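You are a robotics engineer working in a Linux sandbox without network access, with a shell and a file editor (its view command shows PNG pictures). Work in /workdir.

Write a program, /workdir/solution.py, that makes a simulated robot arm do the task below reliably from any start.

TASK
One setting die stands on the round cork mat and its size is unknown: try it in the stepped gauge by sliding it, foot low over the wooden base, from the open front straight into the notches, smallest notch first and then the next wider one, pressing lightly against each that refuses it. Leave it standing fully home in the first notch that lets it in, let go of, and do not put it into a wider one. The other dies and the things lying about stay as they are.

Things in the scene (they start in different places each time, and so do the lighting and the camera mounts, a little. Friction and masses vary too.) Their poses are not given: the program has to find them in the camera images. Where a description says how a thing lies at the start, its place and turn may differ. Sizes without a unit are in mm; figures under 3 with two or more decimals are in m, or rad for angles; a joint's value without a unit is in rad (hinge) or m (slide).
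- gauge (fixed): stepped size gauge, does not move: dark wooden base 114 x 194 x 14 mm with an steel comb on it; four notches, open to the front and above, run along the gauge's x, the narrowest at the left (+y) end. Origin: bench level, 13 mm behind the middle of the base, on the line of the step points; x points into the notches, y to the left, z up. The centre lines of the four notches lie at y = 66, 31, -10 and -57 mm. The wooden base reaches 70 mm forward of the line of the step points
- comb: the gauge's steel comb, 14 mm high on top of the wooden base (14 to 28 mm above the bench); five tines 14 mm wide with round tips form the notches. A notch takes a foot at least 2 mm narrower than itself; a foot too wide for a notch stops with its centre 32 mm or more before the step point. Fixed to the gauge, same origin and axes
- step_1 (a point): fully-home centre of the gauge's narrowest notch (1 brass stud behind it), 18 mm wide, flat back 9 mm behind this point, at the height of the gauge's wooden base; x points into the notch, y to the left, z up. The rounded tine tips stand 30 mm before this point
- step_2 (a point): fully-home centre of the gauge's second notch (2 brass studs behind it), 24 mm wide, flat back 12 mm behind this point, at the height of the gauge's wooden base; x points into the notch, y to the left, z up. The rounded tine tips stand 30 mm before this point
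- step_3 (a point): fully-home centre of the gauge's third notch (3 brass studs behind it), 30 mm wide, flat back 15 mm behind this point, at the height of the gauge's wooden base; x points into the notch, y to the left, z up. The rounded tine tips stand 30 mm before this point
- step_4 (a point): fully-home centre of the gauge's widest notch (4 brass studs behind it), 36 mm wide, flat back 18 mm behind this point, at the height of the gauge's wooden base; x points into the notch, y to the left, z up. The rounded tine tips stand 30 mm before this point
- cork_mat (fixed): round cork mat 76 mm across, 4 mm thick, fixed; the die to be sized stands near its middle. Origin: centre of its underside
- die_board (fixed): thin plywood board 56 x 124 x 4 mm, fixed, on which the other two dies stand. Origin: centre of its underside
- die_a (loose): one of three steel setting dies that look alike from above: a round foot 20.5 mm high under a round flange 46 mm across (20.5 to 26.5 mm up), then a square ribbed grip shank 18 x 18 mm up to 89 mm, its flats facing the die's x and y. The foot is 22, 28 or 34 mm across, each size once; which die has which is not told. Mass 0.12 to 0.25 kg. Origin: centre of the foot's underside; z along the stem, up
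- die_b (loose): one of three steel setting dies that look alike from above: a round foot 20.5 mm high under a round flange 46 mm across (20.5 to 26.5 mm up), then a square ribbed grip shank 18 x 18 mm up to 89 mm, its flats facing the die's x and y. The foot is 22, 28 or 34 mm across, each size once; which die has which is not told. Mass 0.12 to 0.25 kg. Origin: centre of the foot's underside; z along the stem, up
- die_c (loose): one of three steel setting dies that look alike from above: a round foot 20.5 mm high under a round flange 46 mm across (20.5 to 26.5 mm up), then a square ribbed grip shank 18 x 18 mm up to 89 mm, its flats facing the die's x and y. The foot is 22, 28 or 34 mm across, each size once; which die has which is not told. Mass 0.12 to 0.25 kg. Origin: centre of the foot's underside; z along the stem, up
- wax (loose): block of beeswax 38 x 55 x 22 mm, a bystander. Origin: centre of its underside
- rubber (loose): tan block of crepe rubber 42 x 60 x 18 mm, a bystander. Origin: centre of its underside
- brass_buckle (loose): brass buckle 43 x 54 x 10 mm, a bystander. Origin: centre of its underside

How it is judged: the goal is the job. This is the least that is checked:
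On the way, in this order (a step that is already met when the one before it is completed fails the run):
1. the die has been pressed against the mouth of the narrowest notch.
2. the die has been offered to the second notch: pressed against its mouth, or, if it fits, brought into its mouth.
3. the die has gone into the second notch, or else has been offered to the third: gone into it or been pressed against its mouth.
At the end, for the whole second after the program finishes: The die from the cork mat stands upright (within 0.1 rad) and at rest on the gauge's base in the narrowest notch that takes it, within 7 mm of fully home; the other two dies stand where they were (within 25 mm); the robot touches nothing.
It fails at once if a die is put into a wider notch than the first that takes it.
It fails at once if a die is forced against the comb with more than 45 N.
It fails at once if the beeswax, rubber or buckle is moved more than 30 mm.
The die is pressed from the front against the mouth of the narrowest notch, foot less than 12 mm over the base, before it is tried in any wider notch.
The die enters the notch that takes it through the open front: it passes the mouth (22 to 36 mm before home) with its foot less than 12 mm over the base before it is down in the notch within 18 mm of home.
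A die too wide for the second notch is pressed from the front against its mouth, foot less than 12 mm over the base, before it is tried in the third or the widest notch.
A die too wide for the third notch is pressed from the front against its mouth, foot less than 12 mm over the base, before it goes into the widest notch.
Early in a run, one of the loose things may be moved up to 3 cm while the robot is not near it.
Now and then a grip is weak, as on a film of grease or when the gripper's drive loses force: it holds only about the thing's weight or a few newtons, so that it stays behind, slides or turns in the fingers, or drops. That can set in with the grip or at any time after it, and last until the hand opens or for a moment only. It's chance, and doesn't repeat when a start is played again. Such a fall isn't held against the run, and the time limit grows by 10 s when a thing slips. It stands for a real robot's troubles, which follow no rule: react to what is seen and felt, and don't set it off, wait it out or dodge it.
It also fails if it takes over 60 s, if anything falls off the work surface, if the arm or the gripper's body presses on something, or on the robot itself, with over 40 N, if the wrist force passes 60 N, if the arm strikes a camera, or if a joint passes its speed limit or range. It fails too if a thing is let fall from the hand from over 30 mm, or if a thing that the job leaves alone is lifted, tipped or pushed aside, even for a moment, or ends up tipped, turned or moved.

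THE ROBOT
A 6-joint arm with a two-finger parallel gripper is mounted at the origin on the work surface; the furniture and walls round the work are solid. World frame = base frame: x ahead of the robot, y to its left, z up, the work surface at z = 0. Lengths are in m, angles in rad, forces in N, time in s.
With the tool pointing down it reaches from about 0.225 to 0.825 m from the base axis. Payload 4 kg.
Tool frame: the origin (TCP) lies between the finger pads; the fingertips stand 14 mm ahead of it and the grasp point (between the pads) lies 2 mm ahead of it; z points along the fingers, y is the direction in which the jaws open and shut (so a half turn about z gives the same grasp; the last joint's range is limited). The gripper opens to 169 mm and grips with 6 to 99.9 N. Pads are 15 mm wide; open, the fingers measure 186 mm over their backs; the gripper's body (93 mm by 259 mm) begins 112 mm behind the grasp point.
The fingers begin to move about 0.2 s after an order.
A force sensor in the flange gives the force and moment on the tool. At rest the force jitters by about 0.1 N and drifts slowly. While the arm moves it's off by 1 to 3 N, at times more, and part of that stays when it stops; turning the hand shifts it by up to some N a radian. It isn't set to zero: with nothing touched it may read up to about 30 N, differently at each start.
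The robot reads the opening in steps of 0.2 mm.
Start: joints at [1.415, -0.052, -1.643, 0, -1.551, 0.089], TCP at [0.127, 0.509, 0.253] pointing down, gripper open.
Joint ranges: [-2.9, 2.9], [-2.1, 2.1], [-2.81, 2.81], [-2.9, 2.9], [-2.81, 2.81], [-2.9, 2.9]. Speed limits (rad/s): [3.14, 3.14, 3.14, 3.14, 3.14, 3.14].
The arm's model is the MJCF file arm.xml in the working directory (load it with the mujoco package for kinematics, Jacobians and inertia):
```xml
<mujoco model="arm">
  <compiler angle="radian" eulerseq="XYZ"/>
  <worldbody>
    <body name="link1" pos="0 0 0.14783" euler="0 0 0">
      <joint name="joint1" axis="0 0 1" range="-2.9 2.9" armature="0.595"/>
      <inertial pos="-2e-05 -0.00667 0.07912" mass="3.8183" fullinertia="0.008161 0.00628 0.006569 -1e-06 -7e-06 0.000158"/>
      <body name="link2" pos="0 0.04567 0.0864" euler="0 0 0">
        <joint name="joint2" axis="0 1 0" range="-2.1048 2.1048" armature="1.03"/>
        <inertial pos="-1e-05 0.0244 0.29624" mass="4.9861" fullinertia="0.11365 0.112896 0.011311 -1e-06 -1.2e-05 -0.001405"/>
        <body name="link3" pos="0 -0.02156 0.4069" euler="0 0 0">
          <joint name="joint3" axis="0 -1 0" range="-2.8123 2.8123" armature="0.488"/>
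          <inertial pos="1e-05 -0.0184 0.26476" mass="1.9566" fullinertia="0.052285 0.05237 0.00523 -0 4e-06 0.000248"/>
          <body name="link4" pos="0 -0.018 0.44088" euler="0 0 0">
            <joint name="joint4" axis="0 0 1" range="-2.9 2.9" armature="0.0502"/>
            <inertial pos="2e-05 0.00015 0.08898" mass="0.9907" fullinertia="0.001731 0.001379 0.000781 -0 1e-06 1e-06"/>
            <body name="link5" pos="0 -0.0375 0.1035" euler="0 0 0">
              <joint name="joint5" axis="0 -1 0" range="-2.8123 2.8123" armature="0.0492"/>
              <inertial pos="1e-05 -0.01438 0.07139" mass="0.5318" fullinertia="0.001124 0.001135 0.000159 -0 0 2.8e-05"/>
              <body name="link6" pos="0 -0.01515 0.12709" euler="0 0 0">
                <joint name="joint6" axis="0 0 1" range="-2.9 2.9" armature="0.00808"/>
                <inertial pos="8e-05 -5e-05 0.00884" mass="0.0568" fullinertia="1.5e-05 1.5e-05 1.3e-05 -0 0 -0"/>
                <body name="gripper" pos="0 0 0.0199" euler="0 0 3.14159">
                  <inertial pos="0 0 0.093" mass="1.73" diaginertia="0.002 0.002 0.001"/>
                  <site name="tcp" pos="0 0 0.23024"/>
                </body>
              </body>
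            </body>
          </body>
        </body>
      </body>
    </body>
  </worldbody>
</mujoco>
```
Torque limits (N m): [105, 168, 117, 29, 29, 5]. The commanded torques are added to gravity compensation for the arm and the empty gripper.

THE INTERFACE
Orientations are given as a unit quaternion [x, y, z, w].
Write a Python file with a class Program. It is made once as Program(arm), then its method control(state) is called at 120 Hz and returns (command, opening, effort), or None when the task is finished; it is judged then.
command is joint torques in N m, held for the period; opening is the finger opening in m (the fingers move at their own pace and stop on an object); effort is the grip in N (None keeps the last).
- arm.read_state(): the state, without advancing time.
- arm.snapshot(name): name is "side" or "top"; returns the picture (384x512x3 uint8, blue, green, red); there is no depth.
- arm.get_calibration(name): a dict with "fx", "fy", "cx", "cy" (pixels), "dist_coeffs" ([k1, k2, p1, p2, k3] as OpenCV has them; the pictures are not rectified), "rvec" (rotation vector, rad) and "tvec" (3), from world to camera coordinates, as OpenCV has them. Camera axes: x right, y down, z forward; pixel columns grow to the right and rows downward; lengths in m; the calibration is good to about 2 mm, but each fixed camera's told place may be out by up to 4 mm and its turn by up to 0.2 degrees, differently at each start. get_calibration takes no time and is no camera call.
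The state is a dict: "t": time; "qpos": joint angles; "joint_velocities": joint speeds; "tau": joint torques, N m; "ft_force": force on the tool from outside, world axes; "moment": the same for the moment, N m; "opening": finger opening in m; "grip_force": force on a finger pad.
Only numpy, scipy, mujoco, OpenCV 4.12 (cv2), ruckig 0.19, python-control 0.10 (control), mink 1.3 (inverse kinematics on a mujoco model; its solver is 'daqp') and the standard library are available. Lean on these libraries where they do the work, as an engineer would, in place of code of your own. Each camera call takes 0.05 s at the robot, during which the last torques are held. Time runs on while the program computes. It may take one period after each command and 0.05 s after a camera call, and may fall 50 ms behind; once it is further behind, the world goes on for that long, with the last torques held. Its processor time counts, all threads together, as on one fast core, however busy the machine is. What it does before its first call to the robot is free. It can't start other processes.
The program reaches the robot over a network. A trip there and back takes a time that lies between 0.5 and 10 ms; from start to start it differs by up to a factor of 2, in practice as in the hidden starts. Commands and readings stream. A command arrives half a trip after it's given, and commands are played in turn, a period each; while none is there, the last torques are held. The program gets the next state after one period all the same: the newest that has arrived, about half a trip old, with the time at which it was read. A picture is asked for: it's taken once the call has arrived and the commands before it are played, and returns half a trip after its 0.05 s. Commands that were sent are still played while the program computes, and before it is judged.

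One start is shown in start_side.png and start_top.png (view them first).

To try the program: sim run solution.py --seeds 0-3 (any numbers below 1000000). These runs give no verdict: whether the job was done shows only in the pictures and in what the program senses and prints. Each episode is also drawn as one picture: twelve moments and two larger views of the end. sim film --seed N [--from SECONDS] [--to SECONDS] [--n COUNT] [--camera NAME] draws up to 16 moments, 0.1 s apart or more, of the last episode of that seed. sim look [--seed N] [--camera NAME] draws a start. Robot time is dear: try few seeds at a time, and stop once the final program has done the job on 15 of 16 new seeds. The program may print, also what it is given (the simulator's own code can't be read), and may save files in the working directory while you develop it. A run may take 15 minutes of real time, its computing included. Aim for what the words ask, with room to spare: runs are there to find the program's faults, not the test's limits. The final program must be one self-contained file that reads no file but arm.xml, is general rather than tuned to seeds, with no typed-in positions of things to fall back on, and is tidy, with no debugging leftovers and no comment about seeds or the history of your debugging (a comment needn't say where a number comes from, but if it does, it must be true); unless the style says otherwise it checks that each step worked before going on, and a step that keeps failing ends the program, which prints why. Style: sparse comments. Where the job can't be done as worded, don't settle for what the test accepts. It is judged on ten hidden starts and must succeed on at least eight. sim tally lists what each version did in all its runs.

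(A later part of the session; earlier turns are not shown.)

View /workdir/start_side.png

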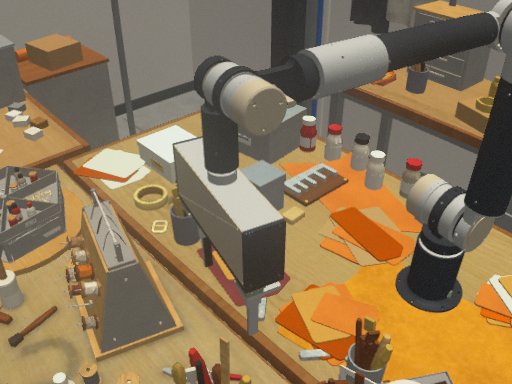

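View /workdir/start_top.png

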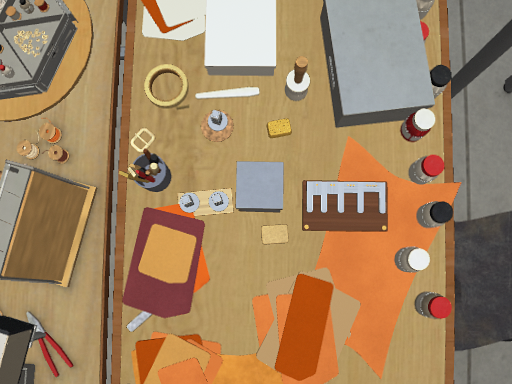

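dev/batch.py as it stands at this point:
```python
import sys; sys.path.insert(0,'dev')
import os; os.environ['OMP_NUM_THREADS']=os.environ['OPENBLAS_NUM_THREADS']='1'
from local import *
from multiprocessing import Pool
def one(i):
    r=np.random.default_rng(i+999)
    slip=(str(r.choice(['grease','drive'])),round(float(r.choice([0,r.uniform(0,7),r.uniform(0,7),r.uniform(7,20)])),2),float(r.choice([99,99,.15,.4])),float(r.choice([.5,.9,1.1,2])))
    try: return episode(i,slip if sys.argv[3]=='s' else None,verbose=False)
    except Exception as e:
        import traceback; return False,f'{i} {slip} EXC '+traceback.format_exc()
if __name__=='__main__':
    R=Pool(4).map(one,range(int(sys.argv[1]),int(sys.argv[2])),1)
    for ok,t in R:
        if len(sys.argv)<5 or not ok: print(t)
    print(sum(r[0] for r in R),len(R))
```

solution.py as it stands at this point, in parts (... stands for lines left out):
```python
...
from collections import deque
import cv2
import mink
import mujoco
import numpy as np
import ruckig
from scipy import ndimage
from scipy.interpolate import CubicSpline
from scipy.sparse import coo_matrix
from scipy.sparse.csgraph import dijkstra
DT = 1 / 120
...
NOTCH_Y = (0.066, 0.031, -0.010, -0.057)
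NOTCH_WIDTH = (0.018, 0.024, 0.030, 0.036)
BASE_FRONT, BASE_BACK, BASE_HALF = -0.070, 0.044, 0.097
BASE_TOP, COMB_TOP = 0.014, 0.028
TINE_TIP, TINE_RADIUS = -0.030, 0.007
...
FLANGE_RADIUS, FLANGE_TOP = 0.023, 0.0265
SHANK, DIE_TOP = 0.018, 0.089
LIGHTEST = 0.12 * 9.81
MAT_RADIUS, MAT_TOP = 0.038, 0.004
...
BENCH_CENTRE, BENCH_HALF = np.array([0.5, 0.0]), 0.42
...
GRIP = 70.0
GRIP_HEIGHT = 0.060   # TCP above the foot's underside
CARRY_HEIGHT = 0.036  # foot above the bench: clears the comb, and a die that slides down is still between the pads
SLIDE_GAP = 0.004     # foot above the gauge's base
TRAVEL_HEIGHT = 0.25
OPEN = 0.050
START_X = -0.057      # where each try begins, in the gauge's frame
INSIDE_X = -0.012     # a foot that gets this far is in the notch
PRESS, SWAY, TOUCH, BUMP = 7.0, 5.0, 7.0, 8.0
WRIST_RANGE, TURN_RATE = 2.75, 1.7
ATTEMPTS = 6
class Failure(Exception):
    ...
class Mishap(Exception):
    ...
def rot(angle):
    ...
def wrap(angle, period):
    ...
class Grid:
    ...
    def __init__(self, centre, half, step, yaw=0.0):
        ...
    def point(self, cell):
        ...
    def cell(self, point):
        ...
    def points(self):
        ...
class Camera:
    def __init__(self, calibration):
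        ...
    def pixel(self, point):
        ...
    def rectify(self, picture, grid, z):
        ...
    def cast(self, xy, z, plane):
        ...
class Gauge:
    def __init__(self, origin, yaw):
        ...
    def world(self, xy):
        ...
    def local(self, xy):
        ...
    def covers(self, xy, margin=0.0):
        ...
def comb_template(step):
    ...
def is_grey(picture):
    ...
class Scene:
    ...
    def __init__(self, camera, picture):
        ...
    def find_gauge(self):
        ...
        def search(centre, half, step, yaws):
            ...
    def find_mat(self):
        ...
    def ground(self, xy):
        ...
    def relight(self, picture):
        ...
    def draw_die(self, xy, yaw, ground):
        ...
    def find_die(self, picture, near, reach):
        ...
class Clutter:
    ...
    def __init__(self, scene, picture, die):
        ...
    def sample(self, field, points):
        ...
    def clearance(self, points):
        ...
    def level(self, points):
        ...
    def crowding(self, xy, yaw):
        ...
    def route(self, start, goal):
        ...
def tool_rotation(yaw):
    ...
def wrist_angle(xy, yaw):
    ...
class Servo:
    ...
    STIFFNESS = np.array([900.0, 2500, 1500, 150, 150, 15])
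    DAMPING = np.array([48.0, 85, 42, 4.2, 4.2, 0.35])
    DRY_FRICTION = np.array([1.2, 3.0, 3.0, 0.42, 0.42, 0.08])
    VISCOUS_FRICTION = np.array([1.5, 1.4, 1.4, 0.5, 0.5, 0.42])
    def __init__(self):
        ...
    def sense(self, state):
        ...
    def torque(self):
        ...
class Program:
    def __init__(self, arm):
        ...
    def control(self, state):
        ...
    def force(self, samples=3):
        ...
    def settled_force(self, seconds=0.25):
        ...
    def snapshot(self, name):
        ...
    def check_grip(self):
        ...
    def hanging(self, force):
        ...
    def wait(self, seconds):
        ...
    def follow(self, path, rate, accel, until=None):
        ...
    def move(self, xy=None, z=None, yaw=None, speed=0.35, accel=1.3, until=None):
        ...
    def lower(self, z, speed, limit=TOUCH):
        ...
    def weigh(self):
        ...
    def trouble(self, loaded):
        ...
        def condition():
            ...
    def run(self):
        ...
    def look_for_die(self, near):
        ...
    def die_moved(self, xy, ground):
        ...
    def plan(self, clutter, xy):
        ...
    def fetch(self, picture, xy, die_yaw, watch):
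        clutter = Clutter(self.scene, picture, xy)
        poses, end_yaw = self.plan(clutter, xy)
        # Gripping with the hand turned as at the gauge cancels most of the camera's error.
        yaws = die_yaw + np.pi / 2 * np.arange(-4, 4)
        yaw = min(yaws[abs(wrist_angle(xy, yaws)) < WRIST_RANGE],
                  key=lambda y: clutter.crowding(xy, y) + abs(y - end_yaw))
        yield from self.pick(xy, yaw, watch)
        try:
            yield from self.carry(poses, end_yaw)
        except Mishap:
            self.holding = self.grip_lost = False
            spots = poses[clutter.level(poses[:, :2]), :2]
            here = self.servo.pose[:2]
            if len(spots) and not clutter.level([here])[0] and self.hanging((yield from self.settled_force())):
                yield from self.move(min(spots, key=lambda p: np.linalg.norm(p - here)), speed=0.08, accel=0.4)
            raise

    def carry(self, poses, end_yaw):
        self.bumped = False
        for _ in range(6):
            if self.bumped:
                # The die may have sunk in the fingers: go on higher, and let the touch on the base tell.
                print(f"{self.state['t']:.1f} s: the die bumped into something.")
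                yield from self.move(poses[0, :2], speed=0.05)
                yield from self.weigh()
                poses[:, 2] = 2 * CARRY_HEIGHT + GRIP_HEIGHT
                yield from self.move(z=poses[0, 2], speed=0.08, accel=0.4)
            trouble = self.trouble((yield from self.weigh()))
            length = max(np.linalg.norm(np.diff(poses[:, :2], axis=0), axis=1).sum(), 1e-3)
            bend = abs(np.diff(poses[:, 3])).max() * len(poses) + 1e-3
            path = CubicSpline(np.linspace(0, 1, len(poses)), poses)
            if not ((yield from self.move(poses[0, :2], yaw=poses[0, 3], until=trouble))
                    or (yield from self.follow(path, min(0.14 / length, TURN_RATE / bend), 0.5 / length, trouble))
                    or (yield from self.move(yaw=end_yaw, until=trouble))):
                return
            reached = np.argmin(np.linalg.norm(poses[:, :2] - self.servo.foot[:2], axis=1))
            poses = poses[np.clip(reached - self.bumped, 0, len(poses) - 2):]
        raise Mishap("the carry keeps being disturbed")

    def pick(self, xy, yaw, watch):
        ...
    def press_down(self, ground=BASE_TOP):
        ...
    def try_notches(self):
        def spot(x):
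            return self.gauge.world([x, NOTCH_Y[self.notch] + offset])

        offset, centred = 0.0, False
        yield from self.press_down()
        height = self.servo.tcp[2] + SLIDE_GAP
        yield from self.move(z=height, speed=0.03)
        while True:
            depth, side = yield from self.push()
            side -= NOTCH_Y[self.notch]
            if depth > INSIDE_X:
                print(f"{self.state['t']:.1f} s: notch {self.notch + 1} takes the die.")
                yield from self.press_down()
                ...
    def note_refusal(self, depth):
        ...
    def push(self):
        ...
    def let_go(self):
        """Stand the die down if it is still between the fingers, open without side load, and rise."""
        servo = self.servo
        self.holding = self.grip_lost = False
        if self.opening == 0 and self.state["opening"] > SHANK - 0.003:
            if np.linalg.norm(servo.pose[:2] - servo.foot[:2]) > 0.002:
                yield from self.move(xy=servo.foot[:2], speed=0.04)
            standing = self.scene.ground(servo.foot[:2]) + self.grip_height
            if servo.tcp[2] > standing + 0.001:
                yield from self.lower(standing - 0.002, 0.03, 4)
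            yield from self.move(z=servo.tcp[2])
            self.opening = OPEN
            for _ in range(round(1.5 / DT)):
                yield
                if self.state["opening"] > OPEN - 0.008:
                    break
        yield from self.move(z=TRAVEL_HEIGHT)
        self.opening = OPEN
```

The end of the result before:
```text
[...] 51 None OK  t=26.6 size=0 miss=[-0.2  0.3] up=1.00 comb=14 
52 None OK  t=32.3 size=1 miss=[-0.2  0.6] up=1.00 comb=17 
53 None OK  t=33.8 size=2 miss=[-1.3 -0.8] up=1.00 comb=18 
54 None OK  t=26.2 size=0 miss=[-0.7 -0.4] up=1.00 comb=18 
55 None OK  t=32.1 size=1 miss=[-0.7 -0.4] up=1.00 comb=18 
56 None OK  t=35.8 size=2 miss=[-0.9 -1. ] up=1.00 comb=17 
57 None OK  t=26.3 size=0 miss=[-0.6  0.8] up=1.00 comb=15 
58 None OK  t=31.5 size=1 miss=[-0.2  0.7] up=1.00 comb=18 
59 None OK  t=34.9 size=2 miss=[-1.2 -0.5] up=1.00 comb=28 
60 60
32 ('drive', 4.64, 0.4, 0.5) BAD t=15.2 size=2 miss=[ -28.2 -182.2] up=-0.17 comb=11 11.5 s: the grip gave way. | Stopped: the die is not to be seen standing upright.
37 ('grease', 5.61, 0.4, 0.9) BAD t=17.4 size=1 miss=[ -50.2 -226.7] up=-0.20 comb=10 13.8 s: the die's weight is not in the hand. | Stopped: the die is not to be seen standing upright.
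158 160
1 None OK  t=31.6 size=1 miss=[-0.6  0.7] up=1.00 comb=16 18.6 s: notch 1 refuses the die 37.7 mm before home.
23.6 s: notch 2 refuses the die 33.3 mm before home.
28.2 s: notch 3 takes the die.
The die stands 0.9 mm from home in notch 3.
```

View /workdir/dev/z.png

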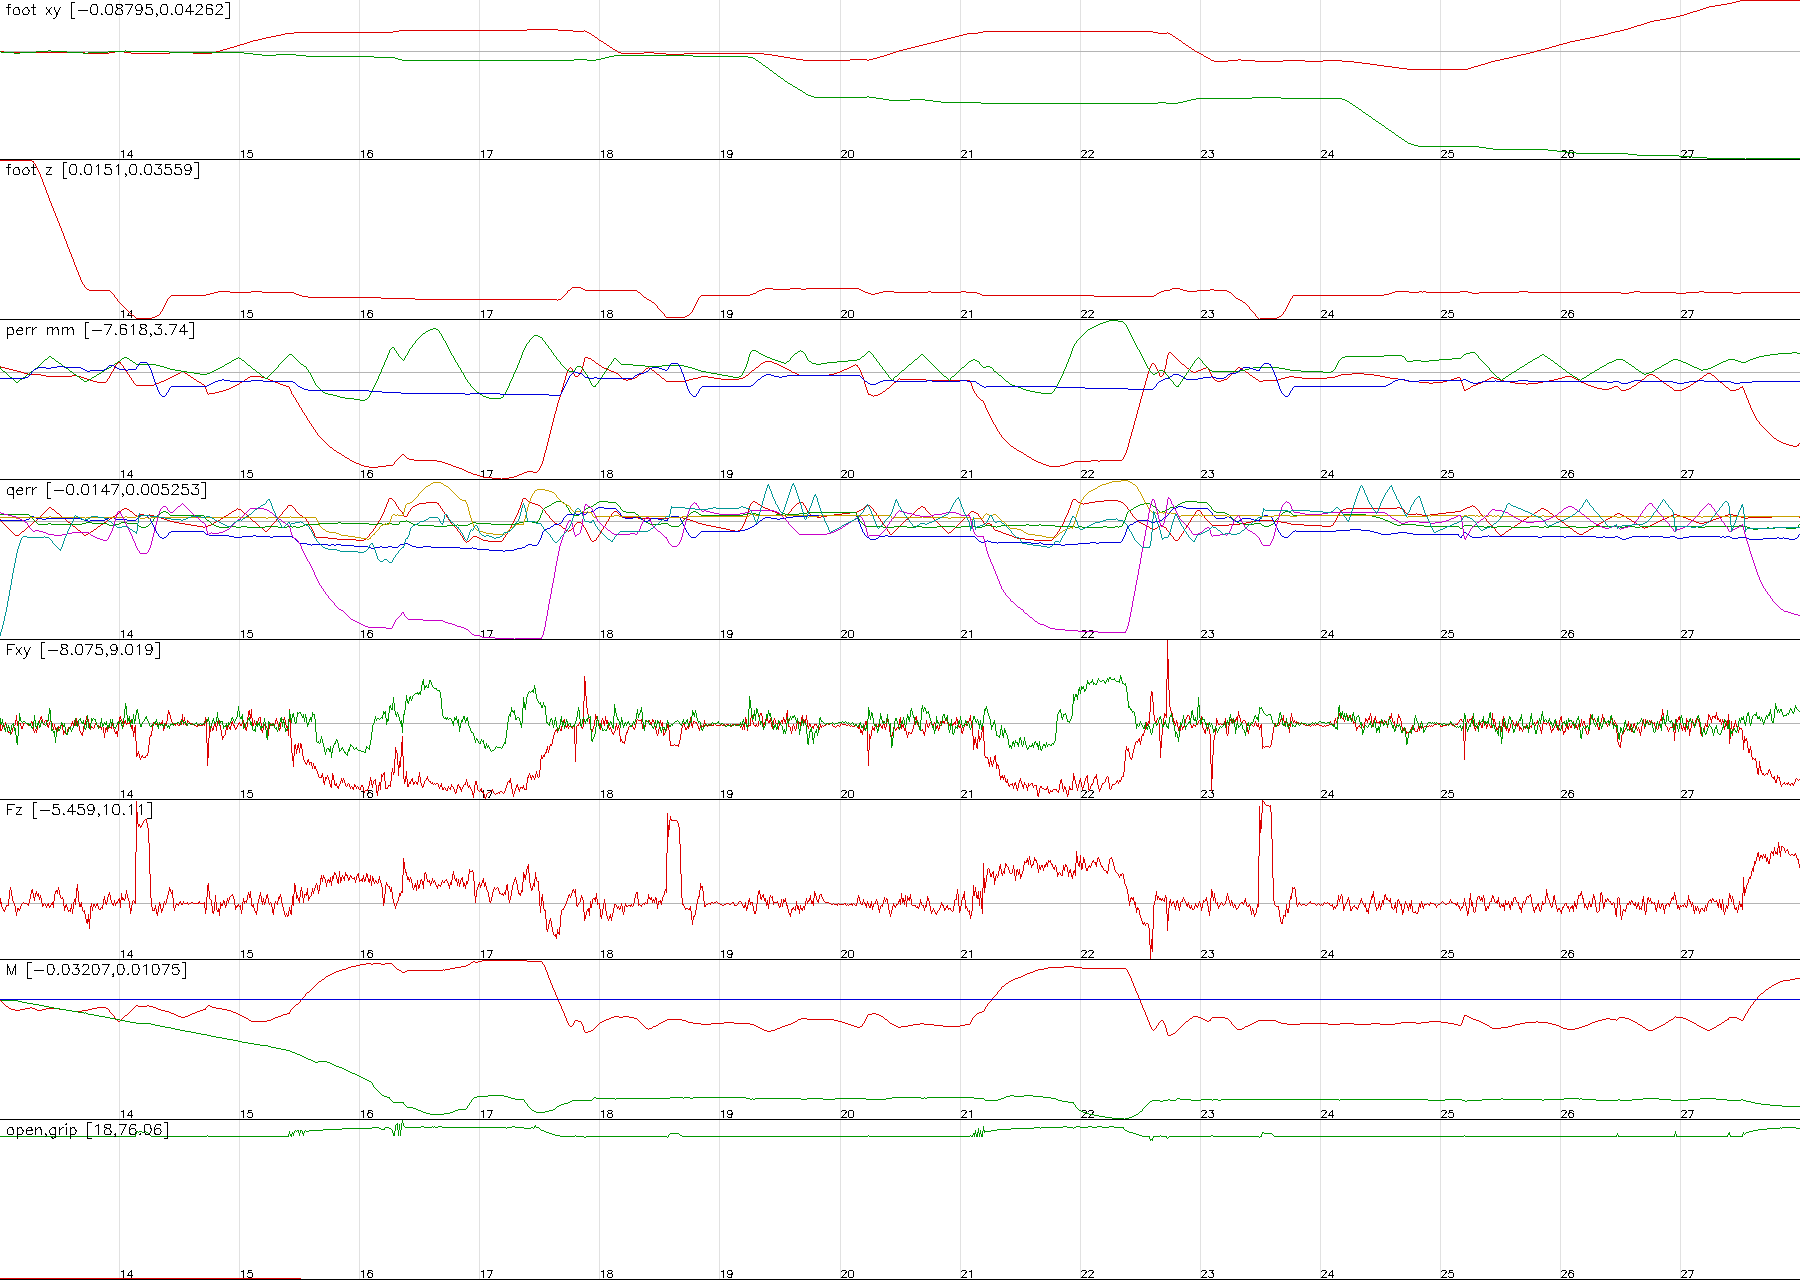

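```bash
cd /workdir; python - <<'E'
s=open('solution.py').read()
def rep(a,b):
    global s
    assert s.count(a)==1,a
    s=s.replace(a,b)
def span(a,b,new):
    global s
    i=s.index(a); j=s.index(b,i); s=s[:i]+new+s[j:]
span("            self.holding = self.grip_lost = False\n            spots","    def carry(",'''            yield from self.reach_level_ground(clutter, poses[:, :2])
            raise

    def reach_level_ground(self, clutter, way):
        """Get the die off the comb, or off a lying thing if that can be done without dragging it."""
        self.holding = self.grip_lost = False
        here, spots = self.servo.pose[:2], way[clutter.level(way)]
        if len(spots) == 0 or clutter.level([here])[0]:
            return
        yield from self.move(z=self.servo.pose[2] + 0.004, speed=0.03)
        if self.gauge.covers(here, 0.022) or self.hanging((yield from self.settled_force())):
            yield from self.move(min(spots, key=lambda p: np.linalg.norm(p - here)), speed=0.08, accel=0.4)

''')
rep('''takes the die.")
                yield from self.press_down()
''','''takes the die.")
''')
open('solution.py','w').write(s)
E
python dev/batch.py 0 300 s q; cat solution.py
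```

```text
219 ('grease', 4.08, 0.4, 0.9) BAD t=16.4 size=0 miss=[-56.6  44. ] up=0.00 comb=3 12.8 s: the die's weight is not in the hand. | Stopped: the die is not to be seen standing upright.
299 300
"""Size the die from the cork mat in the stepped gauge and leave it in the first notch that takes it."""
from collections import deque

import cv2
import mink
import mujoco
import numpy as np
import ruckig
from scipy import ndimage
from scipy.interpolate import CubicSpline
from scipy.sparse import coo_matrix
from scipy.sparse.csgraph import dijkstra

DT = 1 / 120

# Gauge, in its own frame.
NOTCH_Y = (0.066, 0.031, -0.010, -0.057)
NOTCH_WIDTH = (0.018, 0.024, 0.030, 0.036)
BASE_FRONT, BASE_BACK, BASE_HALF = -0.070, 0.044, 0.097
BASE_TOP, COMB_TOP = 0.014, 0.028
TINE_TIP, TINE_RADIUS = -0.030, 0.007

# Die and mat.
FLANGE_RADIUS, FLANGE_TOP = 0.023, 0.0265
SHANK, DIE_TOP = 0.018, 0.089
LIGHTEST = 0.12 * 9.81
MAT_RADIUS, MAT_TOP = 0.038, 0.004

# The part of the bench within the arm's reach ahead of it.
BENCH_CENTRE, BENCH_HALF = np.array([0.5, 0.0]), 0.42

# Handling.
GRIP = 70.0
GRIP_HEIGHT = 0.060   # TCP above the foot's underside
CARRY_HEIGHT = 0.036  # foot above the bench: clears the comb, and a die that slides down is still between the pads
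SLIDE_GAP = 0.004     # foot above the gauge's base
TRAVEL_HEIGHT = 0.25
OPEN = 0.050
START_X = -0.057      # where each try begins, in the gauge's frame
INSIDE_X = -0.012     # a foot that gets this far is in the notch
PRESS, SWAY, TOUCH, BUMP = 7.0, 5.0, 7.0, 8.0
WRIST_RANGE, TURN_RATE = 2.75, 1.7
ATTEMPTS = 6


class Failure(Exception):
    """The job cannot go on."""


class Mishap(Exception):
    """The die has to be let go of, looked for and picked up afresh."""


def rot(angle):
    c, s = np.cos(angle), np.sin(angle)
    return np.array([[c, -s], [s, c]])


def wrap(angle, period):
    return (angle + period / 2) % period - period / 2


class Grid:
    """A square raster on the bench; columns run along its own x, rows along its own y."""

    def __init__(self, centre, half, step, yaw=0.0):
        self.step, self.n = step, 2 * round(half / step) + 1
        self.axes = rot(yaw) * step
        self.corner = np.asarray(centre) - self.axes @ np.full(2, self.n // 2)

    def point(self, cell):
        return self.corner + np.asarray(cell) @ self.axes.T

    def cell(self, point):
        return (np.asarray(point) - self.corner) @ np.linalg.inv(self.axes).T

    def points(self):
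        return self.point(np.stack(np.meshgrid(np.arange(self.n), np.arange(self.n)), -1))


class Camera:
    def __init__(self, calibration):
        c = calibration
        self.K = np.array([[c["fx"], 0, c["cx"]], [0, c["fy"], c["cy"]], [0, 0, 1]])
        self.dist = np.array(c["dist_coeffs"], float)
        self.rvec, self.tvec = np.array(c["rvec"], float), np.array(c["tvec"], float)
        self.R = cv2.Rodrigues(self.rvec)[0]
        self.place = -self.R.T @ self.tvec

    def pixel(self, point):
        return cv2.projectPoints(np.array([point], float), self.rvec, self.tvec, self.K, self.dist)[0].ravel()

    def rectify(self, picture, grid, z):
        """The picture resampled onto the grid, laid at height z."""
        homography = np.column_stack([self.R[:, :2] @ grid.axes, self.R @ [*grid.corner, z] + self.tvec])
        maps = cv2.initUndistortRectifyMap(self.K, self.dist, np.linalg.inv(homography), np.eye(3),
                                           (grid.n, grid.n), cv2.CV_32FC1)
        return cv2.remap(picture, *maps, cv2.INTER_LINEAR, borderMode=cv2.BORDER_REPLICATE)

    def cast(self, xy, z, plane):
        """Where points at height z appear in a view rectified at another height."""
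        return self.place[:2] + (xy - self.place[:2]) * (self.place[2] - plane) / (self.place[2] - z)


class Gauge:
    def __init__(self, origin, yaw):
        self.origin, self.yaw, self.axes = origin, yaw, rot(yaw)

    def world(self, xy):
        return self.origin + np.asarray(xy) @ self.axes.T

    def local(self, xy):
        return (np.asarray(xy) - self.origin) @ self.axes

    def covers(self, xy, margin=0.0):
        x, y = np.moveaxis(self.local(xy), -1, 0)
        return (x > BASE_FRONT - margin) & (x < BASE_BACK + margin) & (abs(y) < BASE_HALF + margin)


def comb_template(step):
    """The comb seen from above within the base's outline, and the gauge point of its first cell."""
    first = np.array([BASE_FRONT + 0.008, -BASE_HALF + 0.003])
    x, y = np.meshgrid(np.arange(first[0], BASE_BACK - 0.012, step), np.arange(first[1], -first[1], step))
    tines = [c + w / 2 + TINE_RADIUS for c, w in zip(NOTCH_Y, NOTCH_WIDTH)]
    tines.append(NOTCH_Y[-1] - NOTCH_WIDTH[-1] / 2 - TINE_RADIUS)
    ahead = np.minimum(x - TINE_TIP - TINE_RADIUS, 0)
    inside = [TINE_RADIUS - np.hypot(ahead, y - t) for t in tines]
    inside += [np.minimum(x - w / 2, w / 2 + TINE_RADIUS - abs(y - c)) for c, w in zip(NOTCH_Y, NOTCH_WIDTH)]
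    return np.clip(np.max(inside, 0) / (3 * step) + 0.5, 0, 1).astype(np.float32), first


def is_grey(picture):
    return picture[..., 0] > 0.85 * picture[..., 2]


class Scene:
    """What the top camera knows about the bench."""

    def __init__(self, camera, picture):
        self.camera = camera
        self.reference = picture.astype(np.float32)
        self.gauge = self.find_gauge()
        comb = camera.rectify(self.reference, Grid(self.gauge.world([0.026, 0]), 0.004, 0.001), COMB_TOP)
        self.steel = np.median(comb, (0, 1))
        bench = camera.rectify(self.reference, Grid(BENCH_CENTRE, 0.2, 0.004), 0)
        self.wood = np.median(bench[~is_grey(bench)], 0)
        self.mat = self.find_mat()
        hole = np.zeros(picture.shape[:2], np.uint8)
        cv2.circle(hole, np.round(camera.pixel([*self.mat, MAT_TOP + FLANGE_TOP])).astype(int), 20, 1, -1)
        hole = cv2.dilate(hole & is_grey(self.reference), np.ones((3, 3), np.uint8))
        self.background = cv2.inpaint(picture, hole, 3, cv2.INPAINT_TELEA).astype(np.float32)

    def find_gauge(self):
        blue = np.ascontiguousarray(self.reference[..., 0])

        def search(centre, half, step, yaws):
            template, first = comb_template(step)
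            found = []
            for yaw in yaws:
                grid = Grid(centre, half, step, yaw)
                match = cv2.matchTemplate(self.camera.rectify(blue, grid, COMB_TOP), template, cv2.TM_CCOEFF_NORMED)
                _, score, _, cell = cv2.minMaxLoc(match)
                found.append((score, grid.point(cell) - rot(yaw) @ first, yaw))
            return max(found, key=lambda f: f[0])

        _, origin, yaw = search(BENCH_CENTRE, BENCH_HALF, 0.005, np.arange(-np.pi, np.pi, 0.1))
        _, origin, yaw = search(origin, 0.105, 0.001, yaw + np.linspace(-0.08, 0.08, 9))
        score, origin, yaw = search(origin, 0.100, 0.0005, yaw + np.linspace(-0.015, 0.015, 7))
        if score < 0.7:
            raise Failure("the gauge is not to be seen")
        return Gauge(origin, yaw)

    def find_mat(self):
        """The place of the flange-sized steel disc that has the most mottled tan (cork) round it."""
        grid = Grid(BENCH_CENTRE, BENCH_HALF, 0.002)
        view = self.camera.rectify(self.reference, grid, MAT_TOP + FLANGE_TOP)
        tint = np.log(view / self.wood + 1e-3)
        tan = ndimage.binary_erosion(np.ptp(tint, axis=-1) < 0.2, np.ones((3, 3)))
        cork = tan & (ndimage.morphological_gradient(tint.mean(-1), 3) > 0.06)
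        _, _, stats, centres = cv2.connectedComponentsWithStats(is_grey(view).astype(np.uint8))
        size = stats[:, cv2.CC_STAT_AREA] * grid.step ** 2 / (np.pi * FLANGE_RADIUS ** 2)
        points, found = grid.points(), []
        for centre in grid.point(centres[(size > 0.7) & (size < 1.4)]):
            radius = np.linalg.norm(points - centre, axis=-1)
            found.append((cork[(radius > FLANGE_RADIUS + 0.003) & (radius < MAT_RADIUS - 0.002)].mean(), centre))
        share, centre = max(found, key=lambda f: f[0], default=(0, None))
        if share < 0.25:
            raise Failure("no die is to be seen on a cork mat")
        return centre

    def ground(self, xy):
        if self.gauge.covers(xy):
            return BASE_TOP
        return MAT_TOP if np.linalg.norm(xy - self.mat) < MAT_RADIUS else 0.0

    def relight(self, picture):
        """The picture brought to the light of the first one."""
        gain = np.median((self.reference[::6, ::6] + 1) / (picture[::6, ::6] + 1.0), (0, 1))
        return (picture * gain).astype(np.float32)

    def draw_die(self, xy, yaw, ground):
        """Colours and coverage of an upright die in a 1 mm view rectified at its flange."""
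        fine = Grid(xy, 0.042, 0.0005)
        root = xy + np.array([[1, 1], [1, -1], [-1, -1], [-1, 1]]) @ rot(yaw).T * SHANK / 2
        top = self.camera.cast(root, ground + DIE_TOP, ground + FLANGE_TOP)
        layers = np.zeros((fine.n, fine.n, 2), np.float32)
        cv2.circle(layers, (fine.n // 2, fine.n // 2), round(FLANGE_RADIUS / fine.step), (1, 1), -1)
        for outline, shade in ((np.vstack([root, top]), 0.4), (top, 0.95)):
            cv2.fillConvexPoly(layers, cv2.convexHull(np.round(fine.cell(outline)).astype(np.int32)), (shade, 1))
        shade, cover = cv2.split(np.ascontiguousarray(cv2.GaussianBlur(layers, (0, 0), 2)[::2, ::2]))
        return shade / np.maximum(cover, 1e-3), cover

    def find_die(self, picture, near, reach):
        """Place and turn of the upright die within reach of a point, or None."""
        picture, xy = self.relight(picture), near
        for half, yaws in ((reach, (0, np.pi / 4)), (0.006, np.arange(0, np.pi / 2, np.pi / 36))):
            ground, grid = self.ground(xy), Grid(xy, half + 0.042, 0.001)
            view = self.camera.rectify(picture, grid, ground + FLANGE_TOP)
            change = ((view - self.camera.rectify(self.background, grid, ground + FLANGE_TOP)) ** 2).sum(-1)
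            power, lit = (view ** 2).sum(-1), view @ self.steel
            found = []
            for yaw in yaws:
                shade, cover = self.draw_die(xy, yaw, ground)
                bare = cv2.matchTemplate(change, cover, cv2.TM_CCORR)
                misfit = (cv2.matchTemplate(power, cover, cv2.TM_CCORR)
                          - 2 * cv2.matchTemplate(lit, cover * shade, cv2.TM_CCORR)
                          + (cover * shade ** 2).sum() * self.steel @ self.steel)
                _, gain, _, cell = cv2.minMaxLoc(bare - misfit)
                found.append((gain, misfit[cell[::-1]] / bare[cell[::-1]], grid.point(np.add(cell, len(cover) // 2)), yaw))
            _, ratio, xy, yaw = max(found, key=lambda f: f[0])
        return (xy, yaw) if ratio < 0.3 else None


class Clutter:
    """What stands and lies round the die in one picture. Grey things count as tall."""

    def __init__(self, scene, picture, die):
        self.gauge = scene.gauge
        self.grid = grid = Grid(BENCH_CENTRE, BENCH_HALF, 0.005)
        points, picture = grid.points(), cv2.GaussianBlur(scene.relight(picture), (0, 0), 0.8)
        low, high = (scene.camera.rectify(picture, grid, z) for z in (0.01, DIE_TOP))
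        other = np.linalg.norm(points - die, axis=-1) > MAT_RADIUS + 0.008
        on_gauge = scene.gauge.covers(points, 0.008)
        speck = np.ones((2, 2))
        tall = ndimage.binary_opening(is_grey(low) & is_grey(high) & other & ~on_gauge, speck)
        labels = ndimage.label(tall)[0]
        slender = tall & (np.bincount(labels.ravel())[labels] * grid.step ** 2 < 0.08 ** 2)
        tint = np.log(low / scene.wood + 1e-3)
        odd = (np.ptp(tint, axis=-1) > 0.3) | (tint.mean(-1) > 0.13)
        lane = on_gauge & (scene.gauge.local(points)[..., 1] > NOTCH_Y[1])
        lying = ndimage.binary_opening(odd & other & ~lane & ~is_grey(low), speck)
        self.tall, self.slender, self.lying = (
            ndimage.distance_transform_edt(~mask) * grid.step for mask in (tall, slender, lying))
        self.walls = points[other & ~on_gauge & is_grey(high) & (high.sum(-1) < 0.5 * scene.steel.sum())]

    def sample(self, field, points):
        return ndimage.map_coordinates(field, self.grid.cell(points).T[::-1], order=1, mode="nearest")

    def clearance(self, points):
        return self.sample(self.tall, points).min()

    def level(self, points):
        """Whether a die can stand at each point: on the bare bench, or on the base before the comb."""
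        before_comb = self.gauge.covers(points, -0.010) & (self.gauge.local(points)[:, 0] < START_X + 0.005)
        return before_comb | (~self.gauge.covers(points, 0.022) & (self.sample(self.lying, points) > 0.025))

    def crowding(self, xy, yaw):
        """How badly a hand gripping here is in the way of tall things; 1 is worth about a radian of turning."""
        along, across = abs((self.walls - xy) @ rot(yaw)).T
        fingers = xy + np.outer([-1, 1], rot(yaw)[:, 0]) * (OPEN / 2 + 0.005)
        return np.sum((along < 0.15) & (across < 0.055)) / 10 + 20 * (self.clearance(fingers) < 0.018)

    def route(self, start, goal):
        """Points of a smooth way round the tall things, and beside the lying ones where there is room."""
        grid = self.grid
        cost = (1 + 40 * np.clip(1 - self.tall / 0.050, 0, 1) ** 2 + 1e3 * (self.tall < FLANGE_RADIUS + 0.012)
                + 8 * np.clip(1 - self.slender / 0.11, 0, 1) + 5 * np.clip(1 - self.lying / 0.032, 0, 0.7)).ravel()
        index = np.arange(grid.n ** 2).reshape(grid.n, grid.n)
        inner = index[2:-2, 2:-2].ravel()
        hops = np.array([(0, 1), (1, 0), (1, 1), (1, -1), (1, 2), (2, 1), (1, -2), (2, -1)])
        a = np.tile(inner, len(hops))
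        b = a + np.repeat(hops @ [grid.n, 1], len(inner))
        weights = (cost[a] + cost[b]) * np.repeat(np.hypot(*hops.T), len(inner))
        first, last = (index[tuple(np.round(grid.cell(p)).astype(int)[::-1])] for p in (start, goal))
        _, onward = dijkstra(coo_matrix((weights, (a, b)), (index.size,) * 2), False, last, True)
        cells = [first]
        while cells[-1] != last:
            cells.append(onward[cells[-1]])
        way = np.vstack([start, grid.point(np.column_stack(np.divmod(cells, grid.n)[::-1]))[1:-1], goal])
        along = np.r_[0, np.cumsum(np.linalg.norm(np.diff(way, axis=0), axis=1))]
        even = np.linspace(0, along[-1], int(along[-1] / grid.step) + 4)
        way = np.column_stack([np.interp(even, along, w) for w in way.T])
        way = np.pad(way, ((12, 12), (0, 0)), "reflect", reflect_type="odd")
        way = ndimage.gaussian_filter1d(way, 3, axis=0)[12:-12]
        if self.clearance(way[len(way) // 8:]) < FLANGE_RADIUS + 0.006:
            raise Failure("there is no free way from the die to the gauge")
        return way


def tool_rotation(yaw):
    """Tool pointing down, jaws opening along the given heading."""
    c, s = np.cos(yaw), np.sin(yaw)
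    return mink.SO3.from_matrix(np.array([[-s, c, 0], [c, s, 0], [0, 0, -1.0]]))


def wrist_angle(xy, yaw):
    """About where the last joint stands with the tool pointing down."""
< truncated lines 310-409 >
...lf, seconds):
        for _ in range(round(seconds / DT)):
            yield

    def follow(self, path, rate, accel, until=None):
        """Run along path(s), s from 0 to 1; brake and return True once until() holds."""
        planner, now, step = ruckig.Ruckig(1, DT), ruckig.InputParameter(1), ruckig.OutputParameter(1)
        now.current_position, now.target_position = [0.0], [1.0]
        now.max_velocity, now.max_acceleration, now.max_jerk = [rate], [accel], [12 * accel]
        stopped, result = False, ruckig.Result.Working
        while result == ruckig.Result.Working:
            if not stopped and (self.grip_lost or until is not None and until()):
                stopped = True
                now.control_interface = ruckig.ControlInterface.Velocity
                now.max_acceleration, now.max_jerk = [2 * accel], [60 * accel]
            result = planner.update(now, step)
            step.pass_to_input(now)
            self.servo.pose = path(min(step.new_position[0], 1.0))
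            yield
        self.check_grip()
        return stopped

    def move(self, xy=None, z=None, yaw=None, speed=0.35, accel=1.3, until=None):
        start = self.servo.pose.copy()
        end = np.r_[start[:2] if xy is None else xy, start[2] if z is None else z, start[3] if yaw is None else yaw]
        length, turn = max(np.linalg.norm((end - start)[:3]), 1e-3), max(abs(end[3] - start[3]), 1e-3)
        return (yield from self.follow(lambda s: start + s * (end - start), min(speed / length, TURN_RATE / turn),
                                       min(accel / length, 6 / turn), until))

    def lower(self, z, speed, limit=TOUCH):
        """Go down to z or until something pushes back; True if it did."""
        free = self.force(12)[2]
        return (yield from self.move(z=z, speed=speed, accel=0.5, until=lambda: self.force()[2] - free > limit))

    def weigh(self):
        """The vertical force with the die hanging in the hand."""
        for seconds in (0.25, 0.5):
            force = yield from self.settled_force(seconds)
            if self.hanging(force):
                return force[2]
        raise Mishap("the die's weight is not in the hand")

    def trouble(self, loaded):
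        """A stop condition for level moves: the die has bumped into something or its weight has gone."""
        def condition():
            self.bumped = np.linalg.norm((self.force() - self.force(60))[:2]) > BUMP
            return self.bumped or self.force(14)[2] - loaded > max(0.6 * self.weight, 1.0)

        return condition

    # The job

    def run(self):
        picture = yield from self.snapshot("top")
        self.scene = Scene(Camera(self.arm.get_calibration("top")), picture)
        self.gauge = self.scene.gauge
        near, placed = self.scene.mat, False
        for attempt in range(ATTEMPTS + 1):
            picture, xy, yaw = yield from self.look_for_die(near)
            if placed:
                miss = np.linalg.norm(self.gauge.local(xy) - [0, NOTCH_Y[self.notch]])
                print(f"The die stands {1e3 * miss:.1f} mm from home in notch {self.notch + 1}.")
                if miss < 0.005:
                    return
            if attempt == ATTEMPTS:
                break
            try:
                placed = False
                yield from self.fetch(picture, xy, yaw, watch=attempt == 0)
                yield from self.try_notches()
                placed = True
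            except Mishap as why:
                print(f"{self.state['t']:.1f} s: {why}; taking the die afresh.")
            near = self.servo.foot[:2]
            yield from self.let_go()
        raise Failure(f"the die is not home after {ATTEMPTS} attempts")

    def look_for_die(self, near):
        bearing = np.arctan2(near[1], near[0]) + 0.45
        yield from self.move(z=TRAVEL_HEIGHT)
        yield from self.move(xy=0.33 * rot(bearing)[:, 0], yaw=bearing - np.pi)
        for reach in (0.045, 0.045, 0.09):
            yield from self.wait(0.1)
            self.side_view = yield from self.snapshot("side")
            picture = yield from self.snapshot("top")
            found = self.scene.find_die(picture, near, reach)
            if found is not None:
                return picture, *found
        raise Failure("the die is not to be seen standing upright")

    def die_moved(self, xy, ground):
        """Compare the die's lower part in the side picture with how it looked when the die was located."""
        now = yield from self.snapshot("side")
        camera = Camera(self.arm.get_calibration("side"))
        u, v = np.round(camera.pixel([*xy, ground + FLANGE_TOP])).astype(int)
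        before, after = (p[v - 11:v + 10, u - 10:u + 11] for p in (self.side_view, now))
        return cv2.matchTemplate(before, after, cv2.TM_CCOEFF_NORMED)[0, 0] < 0.8

    def plan(self, clutter, xy):
        """Poses along the carry, jaws in the direction of travel so that a loose die is pushed along upright."""
        goal = self.gauge.world([START_X, NOTCH_Y[self.notch]])
        if self.gauge.covers(xy):
            way, heading = np.linspace(xy, goal, 4), np.full(4, self.gauge.yaw)
            heading += np.pi * np.round((self.grip_yaw - heading) / np.pi)
        else:
            way = clutter.route(xy, goal)
            heading = np.unwrap(np.arctan2(*np.gradient(way, axis=0).T[::-1]))
            heading = ndimage.gaussian_filter1d(heading, 7, mode="nearest")
            heading += np.pi * np.round(wrist_angle(way, heading).mean() / np.pi)
        ends = self.gauge.yaw + np.pi * np.arange(-2, 3)
        ends = ends[abs(wrist_angle(goal, ends)) < WRIST_RANGE]
        end = ends[np.argmin(abs(ends - heading[-1]))]
        heading += np.clip(wrist_angle(way, heading) - WRIST_RANGE, 0, None)
        heading += np.clip(wrist_angle(way, heading) + WRIST_RANGE, None, 0)
        return np.column_stack([way, np.full(len(way), CARRY_HEIGHT + GRIP_HEIGHT), heading]), end

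    def fetch(self, picture, xy, die_yaw, watch):
        clutter = Clutter(self.scene, picture, xy)
        poses, end_yaw = self.plan(clutter, xy)
        # Gripping with the hand turned as at the gauge cancels most of the camera's error.
        yaws = die_yaw + np.pi / 2 * np.arange(-4, 4)
        yaw = min(yaws[abs(wrist_angle(xy, yaws)) < WRIST_RANGE],
                  key=lambda y: clutter.crowding(xy, y) + abs(y - end_yaw))
        yield from self.pick(xy, yaw, watch)
        try:
            yield from self.carry(poses, end_yaw)
        except Mishap:
            yield from self.reach_level_ground(clutter, poses[:, :2])
            raise

    def reach_level_ground(self, clutter, way):
        """Get the die off the comb, or off a lying thing if that can be done without dragging it."""
        self.holding = self.grip_lost = False
        here, spots = self.servo.pose[:2], way[clutter.level(way)]
        if len(spots) == 0 or clutter.level([here])[0]:
            return
        yield from self.move(z=self.servo.pose[2] + 0.004, speed=0.03)
        if self.gauge.covers(here, 0.022) or self.hanging((yield from self.settled_force())):
            yield from self.move(min(spots, key=lambda p: np.linalg.norm(p - here)), speed=0.08, accel=0.4)

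    def carry(self, poses, end_yaw):
        self.bumped = False
        for _ in range(6):
            if self.bumped:
                # The die may have sunk in the fingers: go on higher, and let the touch on the base tell.
                print(f"{self.state['t']:.1f} s: the die bumped into something.")
                yield from self.move(poses[0, :2], speed=0.05)
                yield from self.weigh()
                poses[:, 2] = 2 * CARRY_HEIGHT + GRIP_HEIGHT
                yield from self.move(z=poses[0, 2], speed=0.08, accel=0.4)
            trouble = self.trouble((yield from self.weigh()))
            length = max(np.linalg.norm(np.diff(poses[:, :2], axis=0), axis=1).sum(), 1e-3)
            bend = abs(np.diff(poses[:, 3])).max() * len(poses) + 1e-3
            path = CubicSpline(np.linspace(0, 1, len(poses)), poses)
            if not ((yield from self.move(poses[0, :2], yaw=poses[0, 3], until=trouble))
                    or (yield from self.follow(path, min(0.14 / length, TURN_RATE / bend), 0.5 / length, trouble))
                    or (yield from self.move(yaw=end_yaw, until=trouble))):
                return
            reached = np.argmin(np.linalg.norm(poses[:, :2] - self.servo.foot[:2], axis=1))
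            poses = poses[np.clip(reached - self.bumped, 0, len(poses) - 2):]
        raise Mishap("the carry keeps being disturbed")

    def pick(self, xy, yaw, watch):
        ground = self.scene.ground(xy)
        self.grip_yaw = yaw
        yield from self.move(xy=xy, yaw=yaw)
        blocked = yield from self.lower(ground + DIE_TOP + 0.032, 0.2, 12)
        if watch and (yield from self.die_moved(xy, ground)):
            raise Mishap("the die has been moved")
        if blocked or (yield from self.lower(ground + GRIP_HEIGHT, 0.07, 6)):
            raise Mishap("the hand met something on the way down")
        self.opening = 0.0
        self.empty = (yield from self.settled_force(0.3))[2]
        for _ in range(round(1.5 / DT)):
            yield
            if self.state["grip_force"] > 0.8 * GRIP:
                break
        yield from self.wait(0.15)
        self.holding = True
        self.grip_height = self.servo.tcp[2] - ground
        yield from self.press_down(ground)
        yield from self.move(z=CARRY_HEIGHT + GRIP_HEIGHT, speed=0.08, accel=0.4)
        self.weight = max(self.empty - (yield from self.settled_force())[2], LIGHTEST)

    def press_down(self, ground=BASE_TOP):
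        """Press the die lightly on the ground, which shows whether it sits firmly where it was gripped."""
        standing = ground + self.grip_height
        if self.servo.pose[2] > standing + 0.008:
            if (yield from self.lower(standing + 0.004, 0.04)):
                raise Mishap("the die has sunk in the fingers")
            yield from self.wait(0.05)
        if not (yield from self.lower(standing - 0.007, 0.015)) or self.servo.tcp[2] < standing - 0.002:
            raise Mishap("the die slides in the fingers")
        if self.servo.tcp[2] > standing + 0.002:
            raise Mishap("the die has sunk in the fingers")

    def try_notches(self):
        def spot(x):
            return self.gauge.world([x, NOTCH_Y[self.notch] + offset])

        offset, centred = 0.0, False
        yield from self.press_down()
        height = self.servo.tcp[2] + SLIDE_GAP
        yield from self.move(z=height, speed=0.03)
        while True:
            depth, side = yield from self.push()
            side -= NOTCH_Y[self.notch]
            if depth > INSIDE_X:
                print(f"{self.state['t']:.1f} s: notch {self.notch + 1} takes the die.")
                return
            askew = depth > TINE_TIP + 0.010 or abs(side - offset) > (0.004 if centred else 0.013)
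            offset, centred = side, True
            yield from self.move(spot(START_X), speed=0.06)
            # A refusal counts only if the die sat between the tines and is still held as before.
            if askew:
                raise Mishap(f"the die stopped askew at notch {self.notch + 1}")
            yield from self.press_down()
            self.note_refusal(depth)
            yield from self.move(z=height, speed=0.03)
            trouble = self.trouble((yield from self.settled_force())[2])
            if (yield from self.move(spot(START_X), speed=0.07, accel=0.4, until=trouble)):
                yield from self.press_down()
                yield from self.move(z=height, speed=0.03)
                yield from self.move(spot(START_X), speed=0.07, accel=0.4)

    def note_refusal(self, depth):
        """A foot that is too wide sinks 3 to 5 mm further between the round tips of each wider notch."""
        last, self.last_depth = self.last_depth, depth
        if last is not None and not 0.002 < depth - last < 0.0065:
            self.notch, self.last_depth = self.notch - 1, None
            raise Mishap("two refusals do not agree")
        print(f"{self.state['t']:.1f} s: notch {self.notch + 1} refuses the die {-1e3 * depth:.1f} mm before home.")
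        if self.notch == len(NOTCH_Y) - 1:
            raise Failure("no notch takes the die")
        self.notch += 1

    def push(self):
        """Slide the die at the notch until it stays blocked; return where its foot then is, in the gauge's frame.

        The hand gives way sideways, and sways while it is blocked, so that the foot cannot hang on one tine.
        """
        zero = yield from self.settled_force()
        aim, velocity = self.gauge.local(self.servo.pose[:2]), np.zeros(2)
        period, phase, mark, trail = 1.1, 0.0, -np.inf, []
        for _ in range(round(8 / DT)):
            self.check_grip()
            resist, aside = (self.force() - zero)[:2] @ self.gauge.axes * [-1, 1]
            foot = self.gauge.local(self.servo.foot[:2])
            if foot[0] > -INSIDE_X or np.hypot(resist, aside) > 25:
                raise Mishap("the push went wrong")
            inside, lean = foot[0] > INSIDE_X, 0.0
            if foot[0] > mark + 0.001:
                mark, trail = foot[0], []
            if resist > 0.5 * PRESS:
                trail.append(foot)
                if len(trail) * DT > (0.35 if inside else period):
                    break
                if not inside:
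                    phase += 2 * np.pi * DT / period
                    lean = SWAY * np.clip(3 * np.sin(phase), -1, 1)
            sideways = aside + lean
            wanted = [0.005 * (PRESS - resist), 0.005 * (sideways - np.clip(sideways, -1, 1))]
            velocity += 0.25 * (np.clip(wanted, -0.025, 0.025) - velocity)
            aim += velocity * DT
            self.servo.pose[:2] = self.gauge.world(aim)
            yield
        else:
            raise Mishap("the die neither went in nor was refused")
        seat = np.median(trail, 0)
        yield from self.move(self.gauge.world(seat - [0.001, 0]), speed=0.04)
        return seat

    def let_go(self):
        """Stand the die down if it is still between the fingers, open without side load, and rise."""
        servo = self.servo
        self.holding = self.grip_lost = False
        if self.opening == 0 and self.state["opening"] > SHANK - 0.003:
            if np.linalg.norm(servo.pose[:2] - servo.foot[:2]) > 0.002:
                yield from self.move(xy=servo.foot[:2], speed=0.04)
            standing = self.scene.ground(servo.foot[:2]) + self.grip_height
            if servo.tcp[2] > standing + 0.001:
                yield from self.lower(standing - 0.002, 0.03, 4)
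            yield from self.move(z=servo.tcp[2])
            self.opening = OPEN
            for _ in range(round(1.5 / DT)):
                yield
                if self.state["opening"] > OPEN - 0.008:
                    break
        yield from self.move(z=TRAVEL_HEIGHT)
        self.opening = OPEN
```

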